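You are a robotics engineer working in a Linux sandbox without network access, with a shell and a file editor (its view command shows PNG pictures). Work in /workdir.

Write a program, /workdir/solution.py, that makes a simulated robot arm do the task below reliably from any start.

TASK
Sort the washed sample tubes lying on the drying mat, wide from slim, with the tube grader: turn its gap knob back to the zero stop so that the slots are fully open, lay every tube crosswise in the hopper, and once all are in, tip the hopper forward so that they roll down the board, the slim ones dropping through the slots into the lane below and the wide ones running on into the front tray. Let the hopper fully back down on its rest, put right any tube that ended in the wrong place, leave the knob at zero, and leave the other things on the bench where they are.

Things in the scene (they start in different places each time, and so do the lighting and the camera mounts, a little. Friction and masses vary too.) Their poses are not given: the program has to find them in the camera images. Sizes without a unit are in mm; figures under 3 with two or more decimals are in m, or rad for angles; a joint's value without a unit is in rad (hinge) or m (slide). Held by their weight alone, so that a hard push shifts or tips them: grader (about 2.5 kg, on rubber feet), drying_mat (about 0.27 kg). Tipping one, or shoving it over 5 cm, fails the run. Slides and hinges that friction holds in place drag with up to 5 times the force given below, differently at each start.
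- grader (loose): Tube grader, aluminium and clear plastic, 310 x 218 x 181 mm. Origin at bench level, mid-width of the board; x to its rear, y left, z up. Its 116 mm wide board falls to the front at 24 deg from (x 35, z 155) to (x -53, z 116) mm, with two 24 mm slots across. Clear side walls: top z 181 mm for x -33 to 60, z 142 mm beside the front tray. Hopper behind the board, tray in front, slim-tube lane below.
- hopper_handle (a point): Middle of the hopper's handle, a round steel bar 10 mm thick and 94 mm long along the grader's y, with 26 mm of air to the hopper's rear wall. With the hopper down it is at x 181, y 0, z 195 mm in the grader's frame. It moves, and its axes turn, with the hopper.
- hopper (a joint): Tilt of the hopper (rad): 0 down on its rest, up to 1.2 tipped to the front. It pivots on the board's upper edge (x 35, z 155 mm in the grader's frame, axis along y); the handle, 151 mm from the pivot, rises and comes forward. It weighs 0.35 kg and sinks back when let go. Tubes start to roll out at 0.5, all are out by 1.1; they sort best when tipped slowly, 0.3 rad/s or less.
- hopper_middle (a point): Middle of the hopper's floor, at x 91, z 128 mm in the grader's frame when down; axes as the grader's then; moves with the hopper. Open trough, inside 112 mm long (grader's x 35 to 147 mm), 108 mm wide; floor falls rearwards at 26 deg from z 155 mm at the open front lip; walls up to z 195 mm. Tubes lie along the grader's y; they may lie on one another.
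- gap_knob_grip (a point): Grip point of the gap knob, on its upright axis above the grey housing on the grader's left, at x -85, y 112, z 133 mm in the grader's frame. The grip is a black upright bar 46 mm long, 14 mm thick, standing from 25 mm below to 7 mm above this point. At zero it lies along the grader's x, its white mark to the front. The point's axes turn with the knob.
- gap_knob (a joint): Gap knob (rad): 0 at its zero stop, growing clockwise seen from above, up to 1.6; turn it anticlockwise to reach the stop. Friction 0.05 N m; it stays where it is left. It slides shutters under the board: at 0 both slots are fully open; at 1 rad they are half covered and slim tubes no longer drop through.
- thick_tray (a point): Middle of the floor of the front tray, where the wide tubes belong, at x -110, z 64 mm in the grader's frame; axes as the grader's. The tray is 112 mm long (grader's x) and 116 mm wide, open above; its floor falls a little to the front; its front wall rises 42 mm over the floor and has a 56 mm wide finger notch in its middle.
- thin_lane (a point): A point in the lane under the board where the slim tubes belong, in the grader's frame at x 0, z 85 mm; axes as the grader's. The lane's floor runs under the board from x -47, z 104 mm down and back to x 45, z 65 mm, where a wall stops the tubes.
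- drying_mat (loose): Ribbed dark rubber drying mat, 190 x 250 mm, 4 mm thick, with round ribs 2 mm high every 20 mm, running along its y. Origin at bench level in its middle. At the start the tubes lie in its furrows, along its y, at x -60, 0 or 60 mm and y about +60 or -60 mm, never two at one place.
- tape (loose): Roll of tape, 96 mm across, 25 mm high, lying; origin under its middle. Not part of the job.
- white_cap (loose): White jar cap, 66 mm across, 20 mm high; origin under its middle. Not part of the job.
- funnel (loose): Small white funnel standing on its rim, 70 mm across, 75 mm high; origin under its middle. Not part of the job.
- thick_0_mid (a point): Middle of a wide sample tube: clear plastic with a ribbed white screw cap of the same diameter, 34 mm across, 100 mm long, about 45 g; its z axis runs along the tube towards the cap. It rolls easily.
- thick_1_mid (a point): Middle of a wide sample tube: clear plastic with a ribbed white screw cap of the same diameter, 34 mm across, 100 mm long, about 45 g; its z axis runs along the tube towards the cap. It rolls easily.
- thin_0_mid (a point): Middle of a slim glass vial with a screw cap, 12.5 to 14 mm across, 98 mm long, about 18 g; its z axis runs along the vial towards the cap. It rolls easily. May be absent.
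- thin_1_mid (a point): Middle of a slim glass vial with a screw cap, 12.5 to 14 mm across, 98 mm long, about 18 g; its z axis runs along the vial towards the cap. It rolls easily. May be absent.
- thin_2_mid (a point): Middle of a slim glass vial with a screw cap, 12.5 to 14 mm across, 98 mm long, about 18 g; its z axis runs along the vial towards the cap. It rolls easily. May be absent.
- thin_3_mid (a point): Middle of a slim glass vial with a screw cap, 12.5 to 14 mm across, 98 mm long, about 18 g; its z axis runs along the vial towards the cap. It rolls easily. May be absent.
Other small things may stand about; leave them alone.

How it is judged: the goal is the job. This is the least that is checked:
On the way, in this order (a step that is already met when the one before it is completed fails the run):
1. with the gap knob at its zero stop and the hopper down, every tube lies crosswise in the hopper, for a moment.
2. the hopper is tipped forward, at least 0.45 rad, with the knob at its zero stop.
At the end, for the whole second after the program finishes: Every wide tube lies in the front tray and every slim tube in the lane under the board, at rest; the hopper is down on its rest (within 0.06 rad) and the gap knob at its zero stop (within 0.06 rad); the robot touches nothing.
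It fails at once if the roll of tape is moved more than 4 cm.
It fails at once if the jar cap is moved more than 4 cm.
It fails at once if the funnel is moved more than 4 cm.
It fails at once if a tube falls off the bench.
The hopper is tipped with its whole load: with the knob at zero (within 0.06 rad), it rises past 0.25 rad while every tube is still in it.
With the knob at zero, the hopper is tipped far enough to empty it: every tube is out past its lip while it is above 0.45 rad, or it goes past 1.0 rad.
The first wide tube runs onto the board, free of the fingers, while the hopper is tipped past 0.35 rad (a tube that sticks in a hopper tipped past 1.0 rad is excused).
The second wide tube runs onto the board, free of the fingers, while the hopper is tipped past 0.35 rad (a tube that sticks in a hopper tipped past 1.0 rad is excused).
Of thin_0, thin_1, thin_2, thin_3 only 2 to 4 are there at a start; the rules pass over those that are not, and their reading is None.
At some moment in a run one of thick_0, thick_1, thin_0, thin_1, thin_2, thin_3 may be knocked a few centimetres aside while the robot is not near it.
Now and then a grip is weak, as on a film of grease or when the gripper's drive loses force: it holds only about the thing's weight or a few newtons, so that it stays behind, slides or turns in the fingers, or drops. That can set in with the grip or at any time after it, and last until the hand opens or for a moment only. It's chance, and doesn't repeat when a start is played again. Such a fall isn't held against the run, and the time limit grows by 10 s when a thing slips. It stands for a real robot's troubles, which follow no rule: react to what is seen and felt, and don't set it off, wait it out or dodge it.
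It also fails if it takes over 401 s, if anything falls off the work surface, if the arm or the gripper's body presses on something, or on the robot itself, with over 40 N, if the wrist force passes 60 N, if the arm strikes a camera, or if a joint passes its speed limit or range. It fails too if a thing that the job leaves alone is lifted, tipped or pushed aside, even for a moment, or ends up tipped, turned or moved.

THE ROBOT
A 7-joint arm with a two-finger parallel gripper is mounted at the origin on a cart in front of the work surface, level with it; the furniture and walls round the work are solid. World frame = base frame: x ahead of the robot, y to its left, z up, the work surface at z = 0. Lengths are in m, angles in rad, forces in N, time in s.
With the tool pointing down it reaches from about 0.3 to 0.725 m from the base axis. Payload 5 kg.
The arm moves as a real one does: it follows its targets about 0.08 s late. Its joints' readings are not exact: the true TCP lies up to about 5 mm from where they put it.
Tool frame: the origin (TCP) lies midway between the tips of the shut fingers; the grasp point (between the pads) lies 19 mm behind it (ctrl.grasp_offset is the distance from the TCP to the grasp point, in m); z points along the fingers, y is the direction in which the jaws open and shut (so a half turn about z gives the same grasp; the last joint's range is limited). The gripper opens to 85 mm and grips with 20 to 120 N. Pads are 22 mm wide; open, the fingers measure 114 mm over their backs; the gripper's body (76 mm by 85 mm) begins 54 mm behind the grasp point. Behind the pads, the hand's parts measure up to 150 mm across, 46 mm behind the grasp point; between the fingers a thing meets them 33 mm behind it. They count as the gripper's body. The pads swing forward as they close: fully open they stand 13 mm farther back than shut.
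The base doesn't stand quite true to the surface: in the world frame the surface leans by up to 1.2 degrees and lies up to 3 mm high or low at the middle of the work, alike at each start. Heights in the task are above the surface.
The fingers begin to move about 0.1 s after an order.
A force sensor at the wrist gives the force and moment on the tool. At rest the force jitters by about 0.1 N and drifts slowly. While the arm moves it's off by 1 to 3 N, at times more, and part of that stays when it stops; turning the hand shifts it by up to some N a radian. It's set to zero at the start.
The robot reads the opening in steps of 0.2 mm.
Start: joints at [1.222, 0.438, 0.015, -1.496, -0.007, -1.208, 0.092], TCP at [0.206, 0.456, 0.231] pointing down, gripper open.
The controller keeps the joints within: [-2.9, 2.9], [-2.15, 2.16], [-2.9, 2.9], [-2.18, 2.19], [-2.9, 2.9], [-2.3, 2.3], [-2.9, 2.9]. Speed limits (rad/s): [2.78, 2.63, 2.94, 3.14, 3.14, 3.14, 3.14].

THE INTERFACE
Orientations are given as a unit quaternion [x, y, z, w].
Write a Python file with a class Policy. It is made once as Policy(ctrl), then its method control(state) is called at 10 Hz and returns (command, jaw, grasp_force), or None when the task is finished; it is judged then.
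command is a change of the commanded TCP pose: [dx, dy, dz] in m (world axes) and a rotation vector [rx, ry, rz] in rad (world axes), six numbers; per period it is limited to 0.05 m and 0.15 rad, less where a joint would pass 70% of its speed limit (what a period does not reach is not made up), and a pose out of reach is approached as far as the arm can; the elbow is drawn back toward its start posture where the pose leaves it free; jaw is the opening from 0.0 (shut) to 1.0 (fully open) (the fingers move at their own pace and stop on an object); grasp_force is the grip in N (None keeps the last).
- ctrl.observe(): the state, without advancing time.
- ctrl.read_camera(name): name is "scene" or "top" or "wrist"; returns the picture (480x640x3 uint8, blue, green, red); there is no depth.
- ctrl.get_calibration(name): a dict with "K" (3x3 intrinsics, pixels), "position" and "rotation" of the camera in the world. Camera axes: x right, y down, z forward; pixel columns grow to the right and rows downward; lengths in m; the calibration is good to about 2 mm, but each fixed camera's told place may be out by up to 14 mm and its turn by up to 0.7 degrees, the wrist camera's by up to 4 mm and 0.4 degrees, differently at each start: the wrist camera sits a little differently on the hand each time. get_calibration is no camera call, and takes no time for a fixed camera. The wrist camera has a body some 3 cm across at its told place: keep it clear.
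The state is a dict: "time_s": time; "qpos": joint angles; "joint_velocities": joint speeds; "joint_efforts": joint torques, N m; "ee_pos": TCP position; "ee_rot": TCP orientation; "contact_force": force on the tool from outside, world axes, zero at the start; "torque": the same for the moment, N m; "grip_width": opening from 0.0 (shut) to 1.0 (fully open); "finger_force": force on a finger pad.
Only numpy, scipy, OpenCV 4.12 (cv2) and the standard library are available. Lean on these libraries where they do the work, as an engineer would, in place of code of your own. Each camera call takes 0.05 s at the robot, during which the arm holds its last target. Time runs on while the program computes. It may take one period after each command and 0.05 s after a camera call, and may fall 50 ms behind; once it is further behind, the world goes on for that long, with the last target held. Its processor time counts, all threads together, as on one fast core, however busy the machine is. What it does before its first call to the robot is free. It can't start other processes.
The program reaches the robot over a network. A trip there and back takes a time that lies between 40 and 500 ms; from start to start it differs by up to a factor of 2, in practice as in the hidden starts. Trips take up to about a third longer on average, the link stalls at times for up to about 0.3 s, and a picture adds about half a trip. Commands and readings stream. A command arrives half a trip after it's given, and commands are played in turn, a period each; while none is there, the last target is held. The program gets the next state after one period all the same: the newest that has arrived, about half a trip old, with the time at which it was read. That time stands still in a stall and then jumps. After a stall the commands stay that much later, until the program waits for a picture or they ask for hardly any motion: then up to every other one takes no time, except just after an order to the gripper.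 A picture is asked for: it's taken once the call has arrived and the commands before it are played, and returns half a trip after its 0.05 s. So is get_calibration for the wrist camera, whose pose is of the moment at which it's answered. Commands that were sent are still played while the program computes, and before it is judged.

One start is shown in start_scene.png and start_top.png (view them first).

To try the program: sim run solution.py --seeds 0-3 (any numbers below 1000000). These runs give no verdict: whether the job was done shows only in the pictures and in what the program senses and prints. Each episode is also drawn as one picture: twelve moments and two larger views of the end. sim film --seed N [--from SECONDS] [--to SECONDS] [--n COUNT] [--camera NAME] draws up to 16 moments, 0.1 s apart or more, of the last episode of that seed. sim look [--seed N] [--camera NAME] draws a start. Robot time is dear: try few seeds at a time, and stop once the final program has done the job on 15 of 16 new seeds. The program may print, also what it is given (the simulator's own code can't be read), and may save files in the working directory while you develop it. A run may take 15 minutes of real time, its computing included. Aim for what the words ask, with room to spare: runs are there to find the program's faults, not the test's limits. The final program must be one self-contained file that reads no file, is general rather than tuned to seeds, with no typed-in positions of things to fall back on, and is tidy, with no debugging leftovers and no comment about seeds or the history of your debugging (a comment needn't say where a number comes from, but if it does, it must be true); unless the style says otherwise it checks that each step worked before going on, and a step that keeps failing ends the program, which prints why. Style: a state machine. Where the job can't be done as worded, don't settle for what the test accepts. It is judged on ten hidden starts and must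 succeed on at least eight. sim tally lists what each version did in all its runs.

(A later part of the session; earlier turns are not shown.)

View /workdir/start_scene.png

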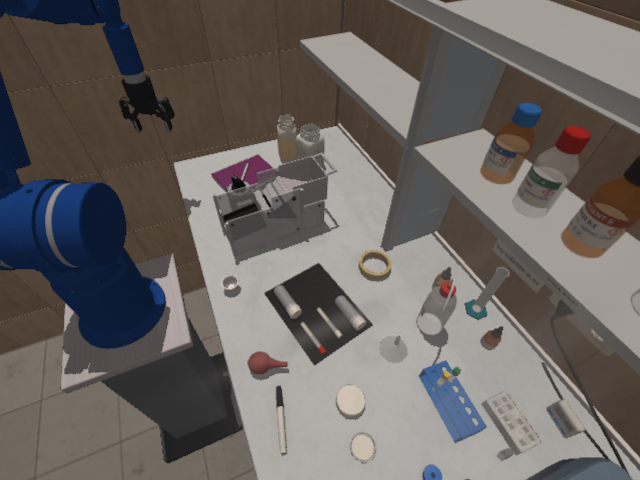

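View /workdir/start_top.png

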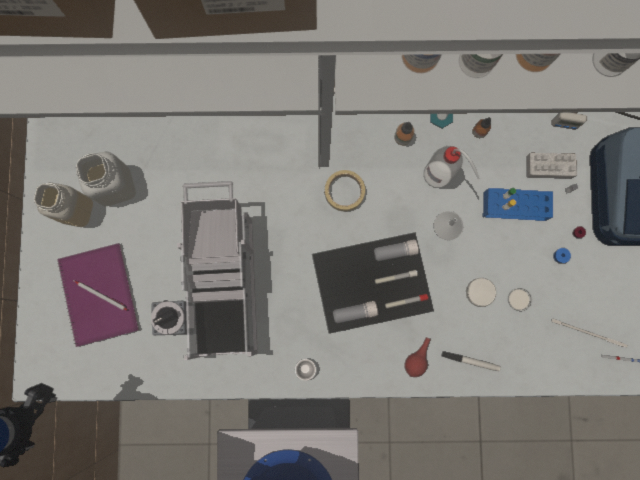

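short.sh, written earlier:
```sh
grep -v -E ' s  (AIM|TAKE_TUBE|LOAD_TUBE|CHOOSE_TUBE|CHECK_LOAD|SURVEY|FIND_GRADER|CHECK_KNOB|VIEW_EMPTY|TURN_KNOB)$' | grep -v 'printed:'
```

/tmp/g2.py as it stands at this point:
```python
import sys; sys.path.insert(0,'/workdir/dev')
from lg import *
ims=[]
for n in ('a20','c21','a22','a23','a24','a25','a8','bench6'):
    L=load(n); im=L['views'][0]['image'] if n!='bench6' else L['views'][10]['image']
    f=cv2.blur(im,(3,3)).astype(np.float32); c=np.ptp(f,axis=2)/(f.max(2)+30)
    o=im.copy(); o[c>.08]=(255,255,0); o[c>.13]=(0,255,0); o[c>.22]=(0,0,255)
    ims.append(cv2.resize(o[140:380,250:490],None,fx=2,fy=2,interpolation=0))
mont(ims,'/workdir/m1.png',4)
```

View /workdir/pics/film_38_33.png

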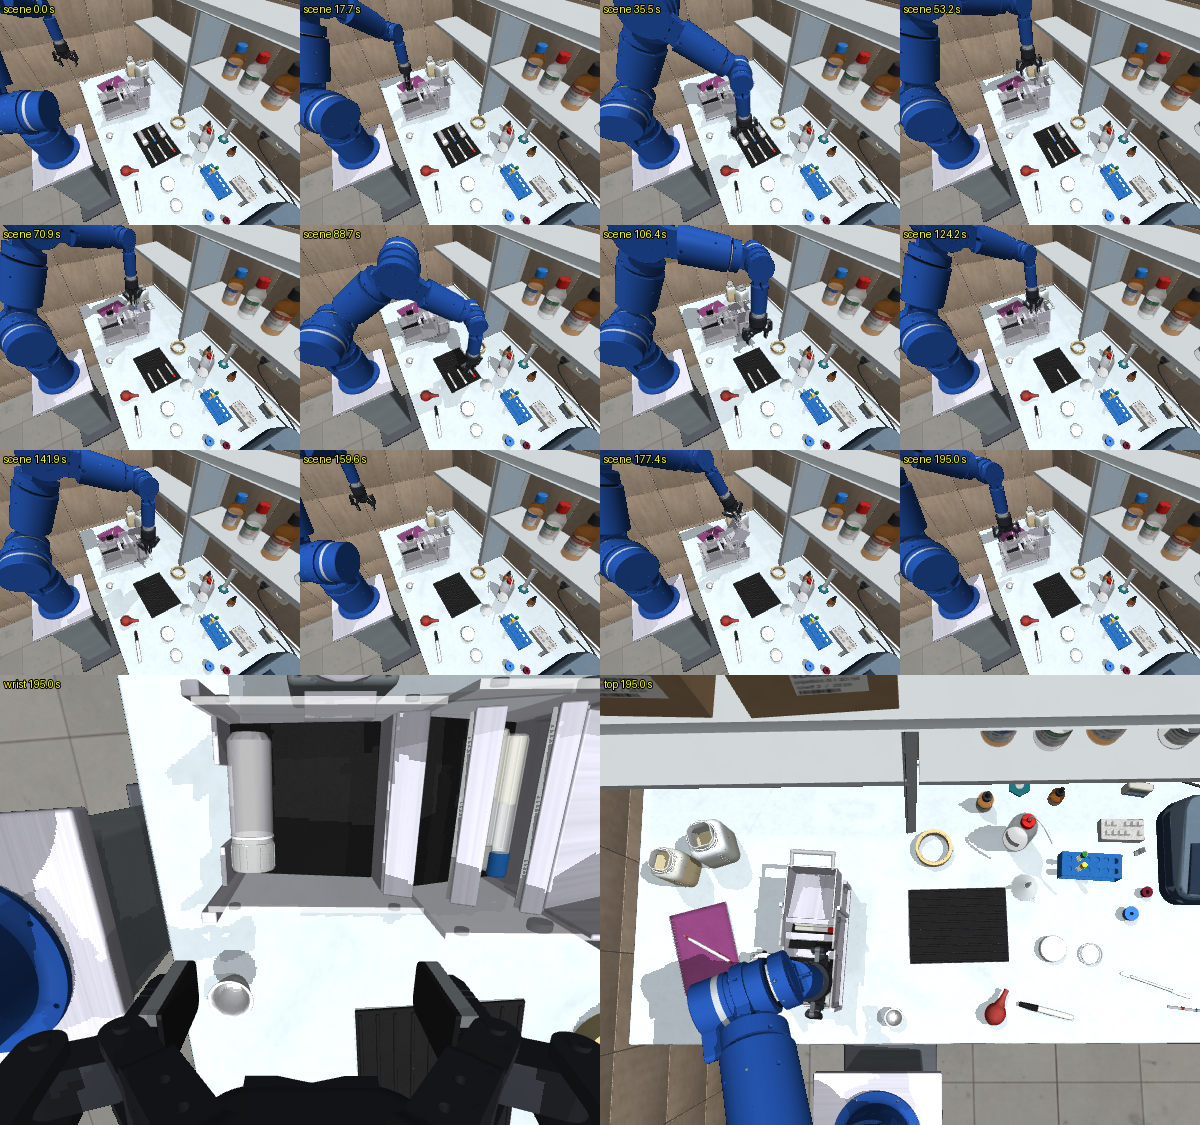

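```bash
cd /workdir; sed -n '1,/^seed 34/p' dev/o_2.txt | tr -s ' ' | tr '\n' ';' | cut -c1-700; cat > dev/crop.py <<'E'
import cv2,numpy as np,glob,os
im=cv2.imread(max(glob.glob('/workdir/pics/part_*'),key=os.path.getmtime))
t=[cv2.resize(im[r*225+60:r*225+225,c*300+60:c*300+210],None,fx=2,fy=2,interpolation=cv2.INTER_CUBIC) for r in range(4) for c in range(4)]
cv2.imwrite('/workdir/m1.png',np.vstack([np.hstack(t[i:i+4]) for i in range(0,16,4)]))
E
sim film --seed 33 --from 53 --to 57.5 --n 16 --camera scene; python3 dev/crop.py
```

View /workdir/m1.png

```text
seed 33: ran (195.05 s, 5.29 s of it while the program computed); peaks (forces smoothed over 0.04 s; joint_speed as a share of its limit): {'wrist_N': 18.01, 'joint_speed': 0.38}; printed:; 0.2 s SURVEY; 0.2 s 2 wide and 4 slim tubes; 0.2 s FIND_GRADER; 6.5 s CHECK_KNOB; 11.1 s knob seen at 0.64 rad; 11.1 s TURN_KNOB; 21.0 s CHECK_KNOB; 24.1 s knob seen at 0.00 rad, stop felt; 24.1 s VIEW_EMPTY; 29.0 s CHOOSE_TUBE; 32.4 s AIM; 35.7 s TAKE_TUBE; 42.5 s LOAD_TUBE; 51.8 s CHECK_LOAD; 54.3 s CHOOSE_TUBE; 57.5 s AIM; 61.0 s TAKE_TUBE; 67.2 s LOAD_TUBE; 76.1 s CHECK_LOAD; 78.5 s CHOOSE_TUBE; 81.7 s AIM; 84.9 s TAKE_TUBE; 91.1 s LOAD_TUBE; 100.2 s CHECK_LOAD; 102.7 s CHOOSE_TUBE; 106.0 s AIM; 109.
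picture: /workdir/pics/part_21_33.png
```

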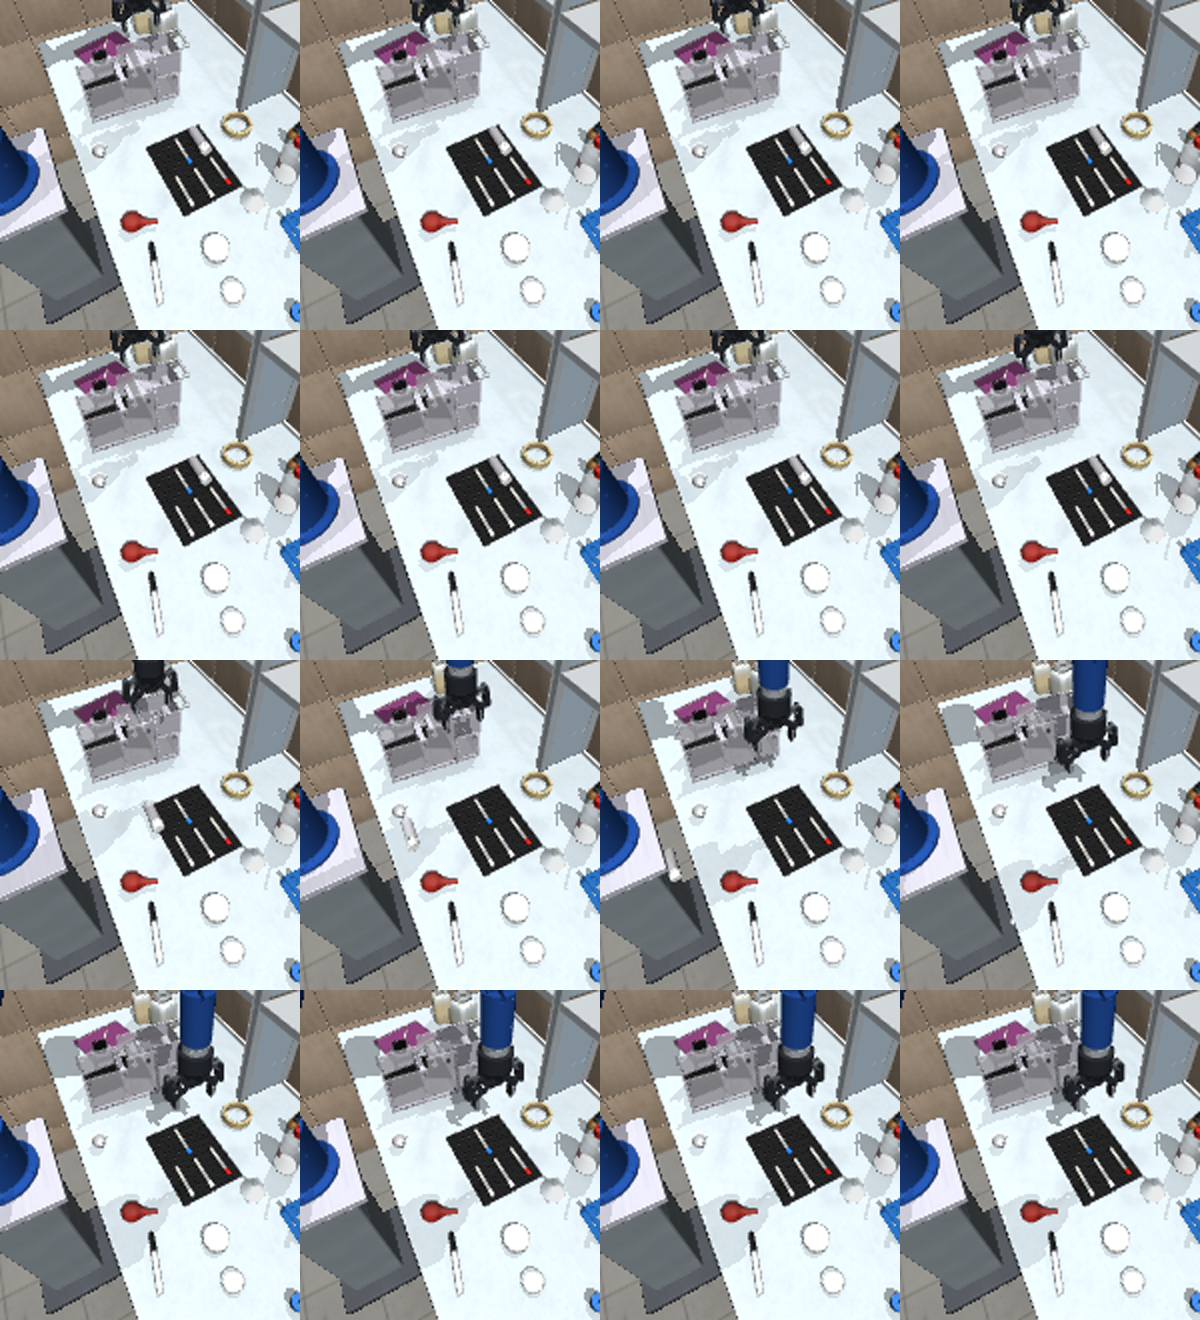

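```bash
cd /workdir; cat > dev/ends.py <<'E'
import cv2,numpy as np,glob,os,sys
t=[]
for s in sys.argv[1:]:
    im=cv2.imread(max(glob.glob(f'/workdir/pics/film_*_{s}.png'),key=os.path.getmtime))
    r=np.hstack([cv2.resize(im[0:225,0:300],(600,450)),im[675:1125]]); cv2.putText(r,s,(620,60),0,1.2,(0,0,255),3); t.append(r)
cv2.imwrite('/workdir/m1.png',np.vstack(t))
E
sim run solution.py --seeds 37-40 | tee dev/o_3.txt | sh dev/short.sh; sim tally | tail -1; python3 dev/ends.py 34 35 36; cp m1.png m2.png; python3 dev/ends.py 37 38 39 40
```

View /workdir/m2.png

View /workdir/m1.png

```text
seed 37: ran (186.87 s, 4.92 s of it while the program computed)
  peaks (forces smoothed over 0.04 s; joint_speed as a share of its limit): {'wrist_N': 24.01, 'joint_speed': 0.38}
       0.1 s  2 wide and 3 slim tubes
      10.3 s  knob seen at 1.14 rad
      23.5 s  knob seen at 0.04 rad, stop felt
     152.8 s  TIP_HOPPER
     178.3 s  INSPECT
     185.4 s  done: the tubes are sorted
seed 38: ran (208.03 s, 6.21 s of it while the program computed)
  peaks (forces smoothed over 0.04 s; joint_speed as a share of its limit): {'wrist_N': 16.29, 'joint_speed': 0.38}
       0.2 s  2 wide and 4 slim tubes
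      11.1 s  knob seen at 0.74 rad
      23.6 s  knob seen at 0.00 rad, stop felt
     176.3 s  TIP_HOPPER
     201.5 s  INSPECT
     206.5 s  done: the tubes are sorted
seed 39: ran (202.6 s, 7.04 s of it while the program computed)
  peaks (forces smoothed over 0.04 s; joint_speed as a share of its limit): {'wrist_N': 22.18, 'joint_speed': 0.38}
       0.2 s  2 wide and 4 slim tubes
       9.9 s  knob seen at 0.80 rad
      22.4 s  knob seen at 0.00 rad, stop felt
      39.8 s  no firm grip on the tube
     172.3 s  TIP_HOPPER
     196.7 s  INSPECT
     201.2 s  done: the tubes are sorted
seed 40: ran (166.13 s, 4.84 s of it while the program computed)
  peaks (forces smoothed over 0.04 s; joint_speed as a share of its limit): {'wrist_N': 17.33, 'joint_speed': 0.38}
       0.1 s  2 wide and 2 slim tubes
       9.6 s  knob seen at 0.70 rad
      21.1 s  knob seen at 0.02 rad, stop felt
     109.2 s  no firm grip on the tube
     135.3 s  TIP_HOPPER
     160.1 s  INSPECT
     164.7 s  done: the tubes are sorted
seed 37 drawn, picture: /workdir/pics/film_42_37.png
seed 38 drawn, picture: /workdir/pics/film_42_38.png
seed 39 drawn, picture: /workdir/pics/film_42_39.png
seed 40 drawn, picture: /workdir/pics/film_42_40.png
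4 run
version 21, solution.py as it stands: 8 runs, on seeds 33-40; peak wrist force 25 N, highest fall 767 mm, largest shift of a thing to be left alone 0 mm
```

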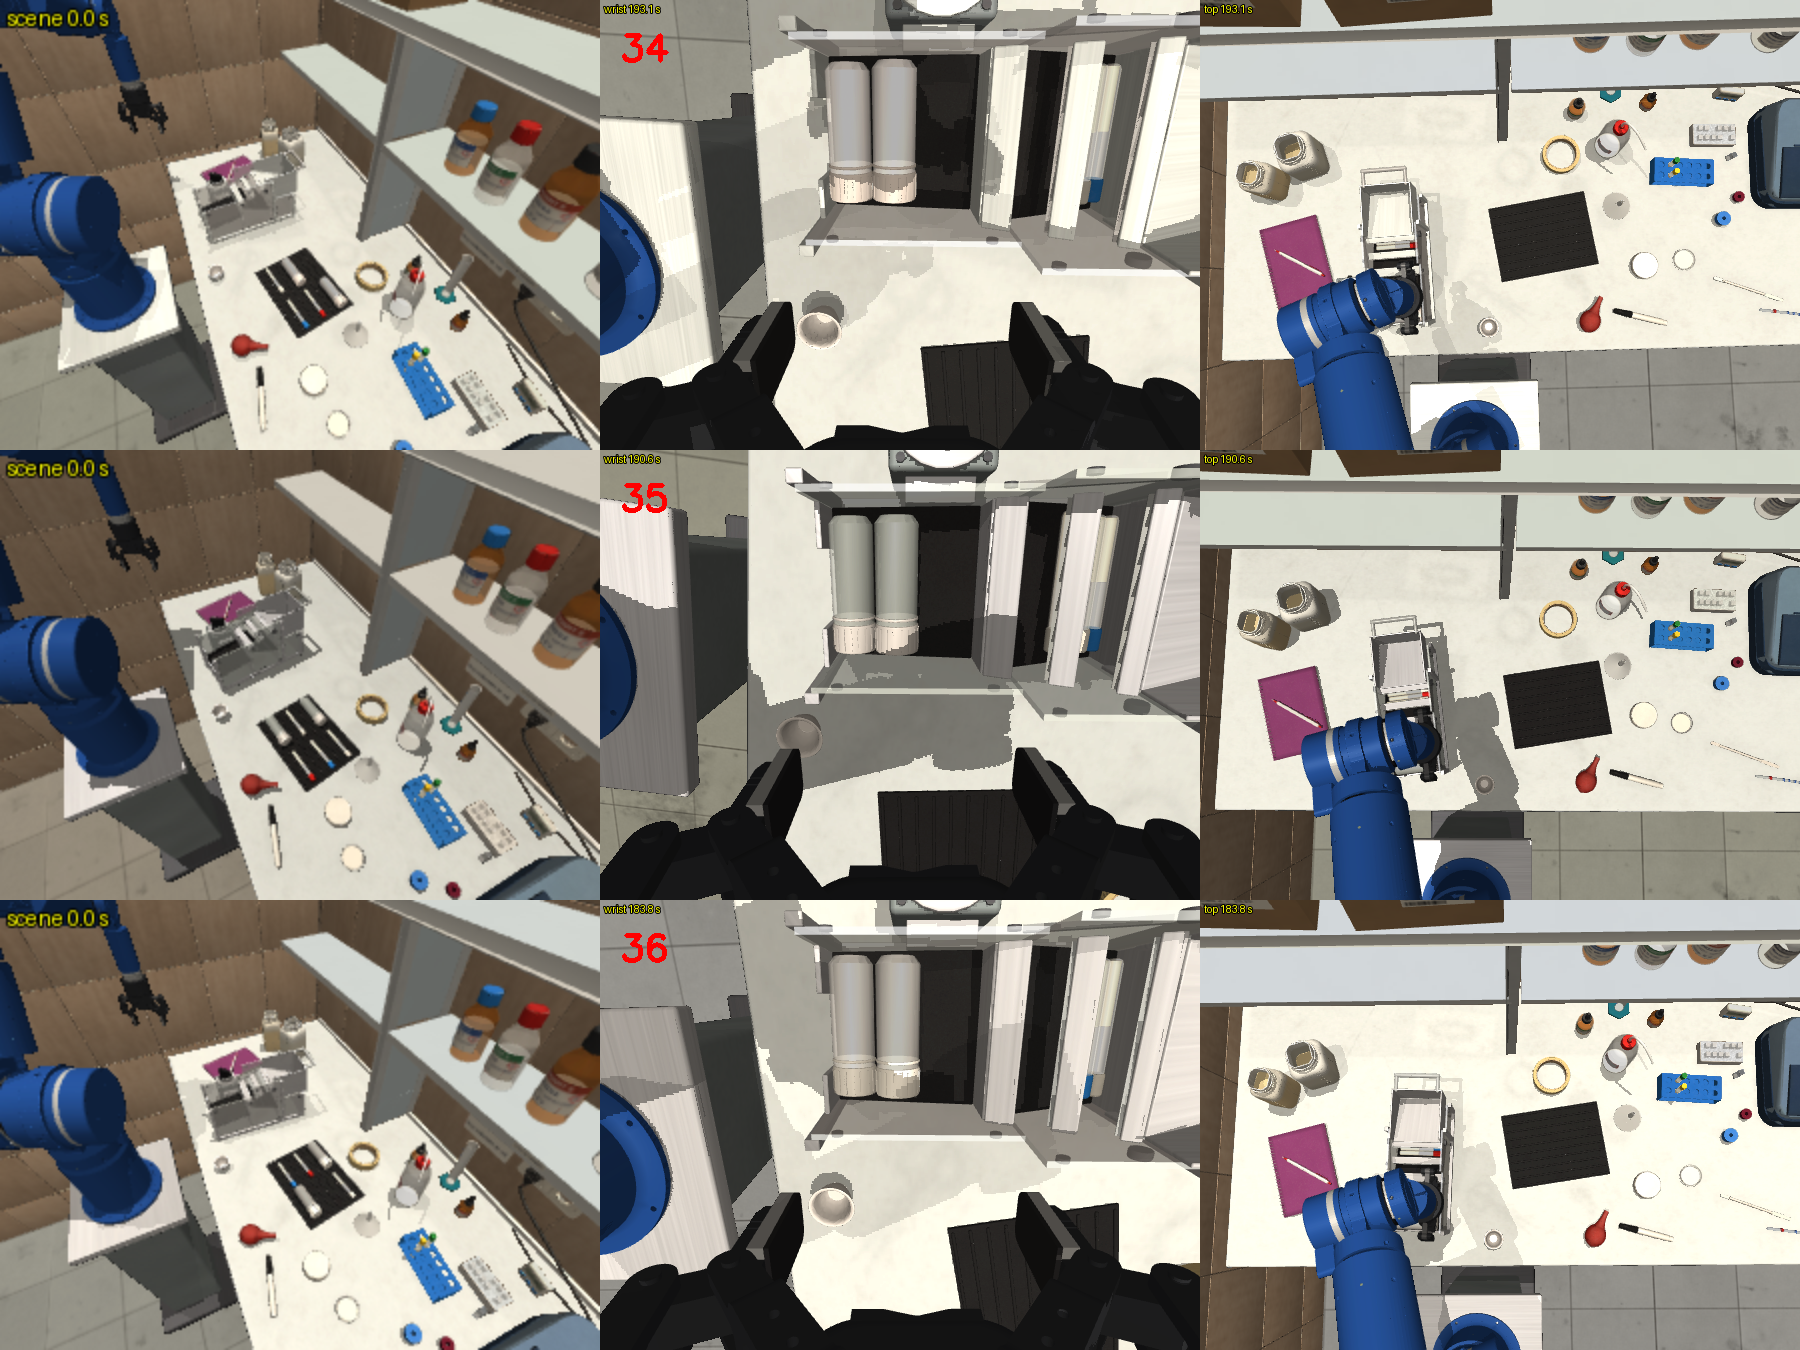

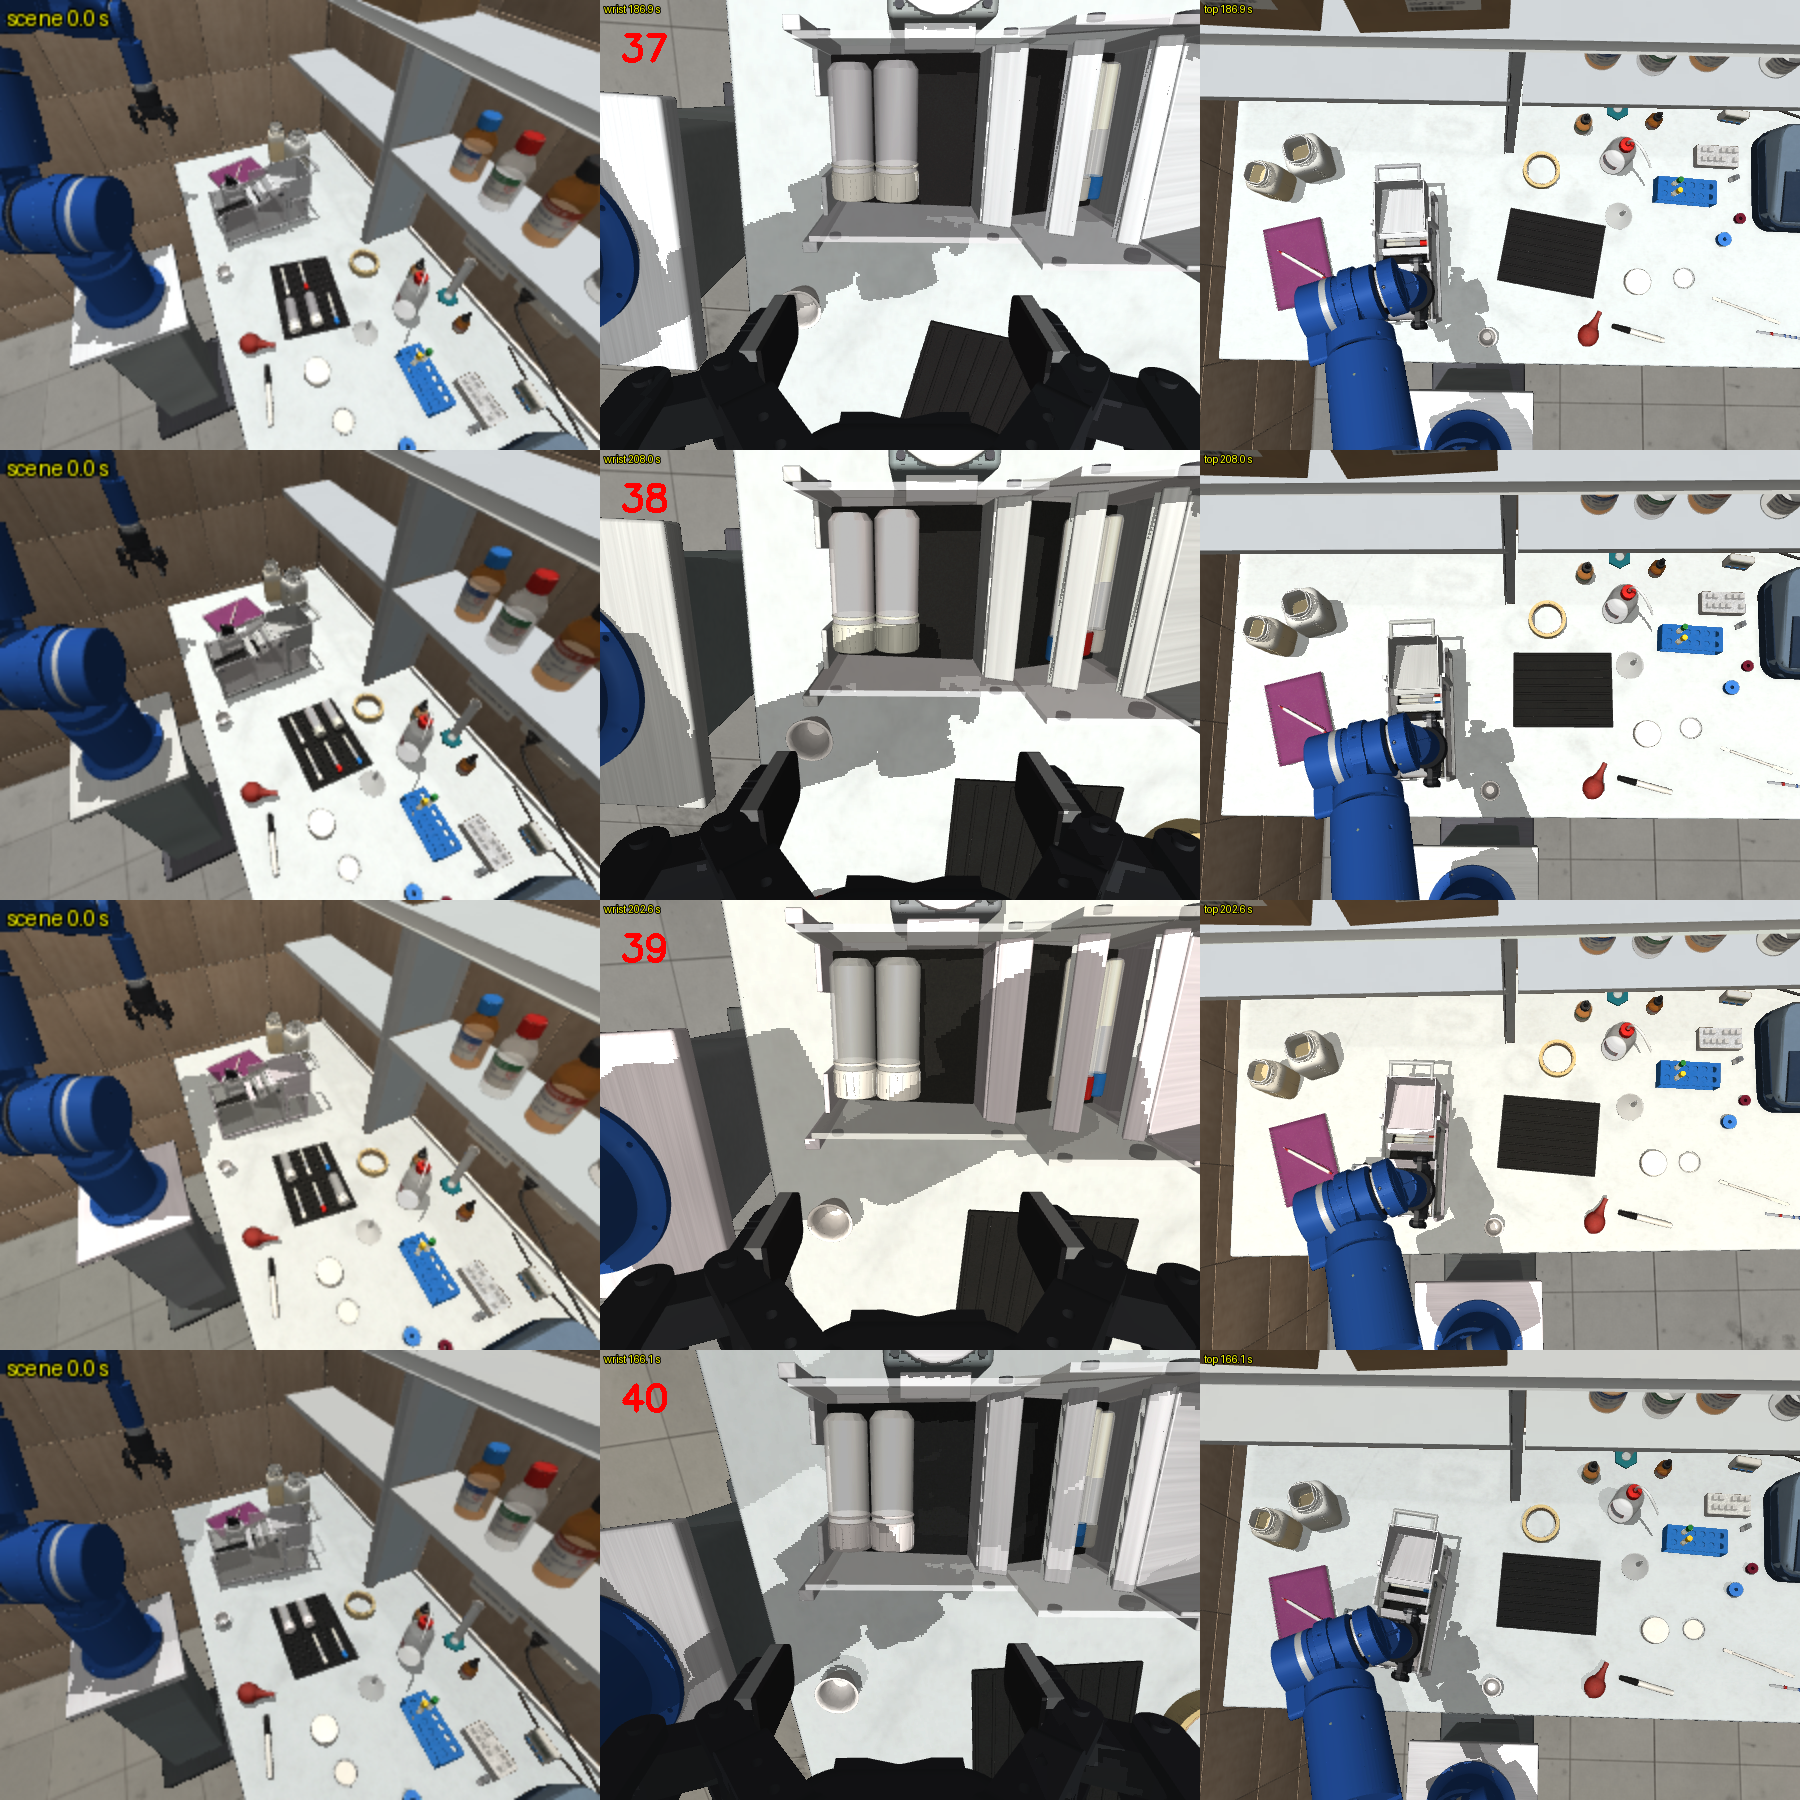

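```bash
cd /workdir; sim film --seed 37 --from 23.2 --to 23.3 --n 1 --camera wrist; cp $(ls -t pics/part_* | head -1) m2.png; sim run solution.py --seeds 41-44 | tee dev/o_4.txt | sh dev/short.sh; sim tally | tail -1; python3 dev/ends.py 41 42 43 44
```

View /workdir/m2.png

View /workdir/m1.png

```text
picture: /workdir/pics/part_22_37.png
seed 41: ran (184.72 s, 5.05 s of it while the program computed)
  peaks (forces smoothed over 0.04 s; joint_speed as a share of its limit): {'wrist_N': 16.87, 'joint_speed': 0.38}
       0.1 s  2 wide and 3 slim tubes
      10.5 s  knob seen at 0.86 rad
      22.7 s  knob seen at -0.00 rad, stop felt
     150.2 s  TIP_HOPPER
     175.7 s  INSPECT
     183.3 s  done: the tubes are sorted
seed 42: ran (218.43 s, 5.42 s of it while the program computed)
  peaks (forces smoothed over 0.04 s; joint_speed as a share of its limit): {'wrist_N': 20.33, 'joint_speed': 0.38}
       0.1 s  2 wide and 3 slim tubes
      10.2 s  knob seen at 0.69 rad
      22.1 s  knob seen at 0.02 rad, stop felt
     120.6 s  SEARCH_BENCH
     133.2 s  SLIDE_TUBE
     145.1 s  SEARCH_BENCH
     168.1 s  CHECK_GRIP
     185.2 s  TIP_HOPPER
     210.3 s  INSPECT
     217.0 s  done: the tubes are sorted
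seed 43: ran (250.08 s, 6.11 s of it while the program computed)
  peaks (forces smoothed over 0.04 s; joint_speed as a share of its limit): {'wrist_N': 17.1, 'joint_speed': 0.38}
       0.1 s  2 wide and 2 slim tubes
       9.6 s  knob seen at 0.77 rad
      21.6 s  knob seen at 0.01 rad, stop felt
      95.0 s  SEARCH_BENCH
     107.5 s  SLIDE_TUBE
     119.8 s  SEARCH_BENCH
     149.4 s  PUT_ON_MAT
     180.7 s  no firm grip on the tube
     217.2 s  TIP_HOPPER
     242.0 s  INSPECT
     248.7 s  done: the tubes are sorted
seed 44: ran (210.87 s, 4.78 s of it while the program computed)
  peaks (forces smoothed over 0.04 s; joint_speed as a share of its limit): {'wrist_N': 23.97, 'joint_speed': 0.39}
       0.2 s  2 wide and 3 slim tubes
      10.0 s  knob seen at 1.09 rad
      23.6 s  knob seen at -0.00 rad, stop felt
     128.7 s  SEARCH_BENCH
     160.8 s  CHECK_GRIP
     179.0 s  TIP_HOPPER
     204.5 s  INSPECT
     209.4 s  done: the tubes are sorted
seed 41 drawn, picture: /workdir/pics/film_46_41.png
seed 42 drawn, picture: /workdir/pics/film_46_42.png
seed 43 drawn, picture: /workdir/pics/film_46_43.png
seed 44 drawn, picture: /workdir/pics/film_46_44.png
4 run
version 21, solution.py as it stands: 12 runs, on seeds 33-44; peak wrist force 25 N, highest fall 767 mm, largest shift of a thing to be left alone 10 mm
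```

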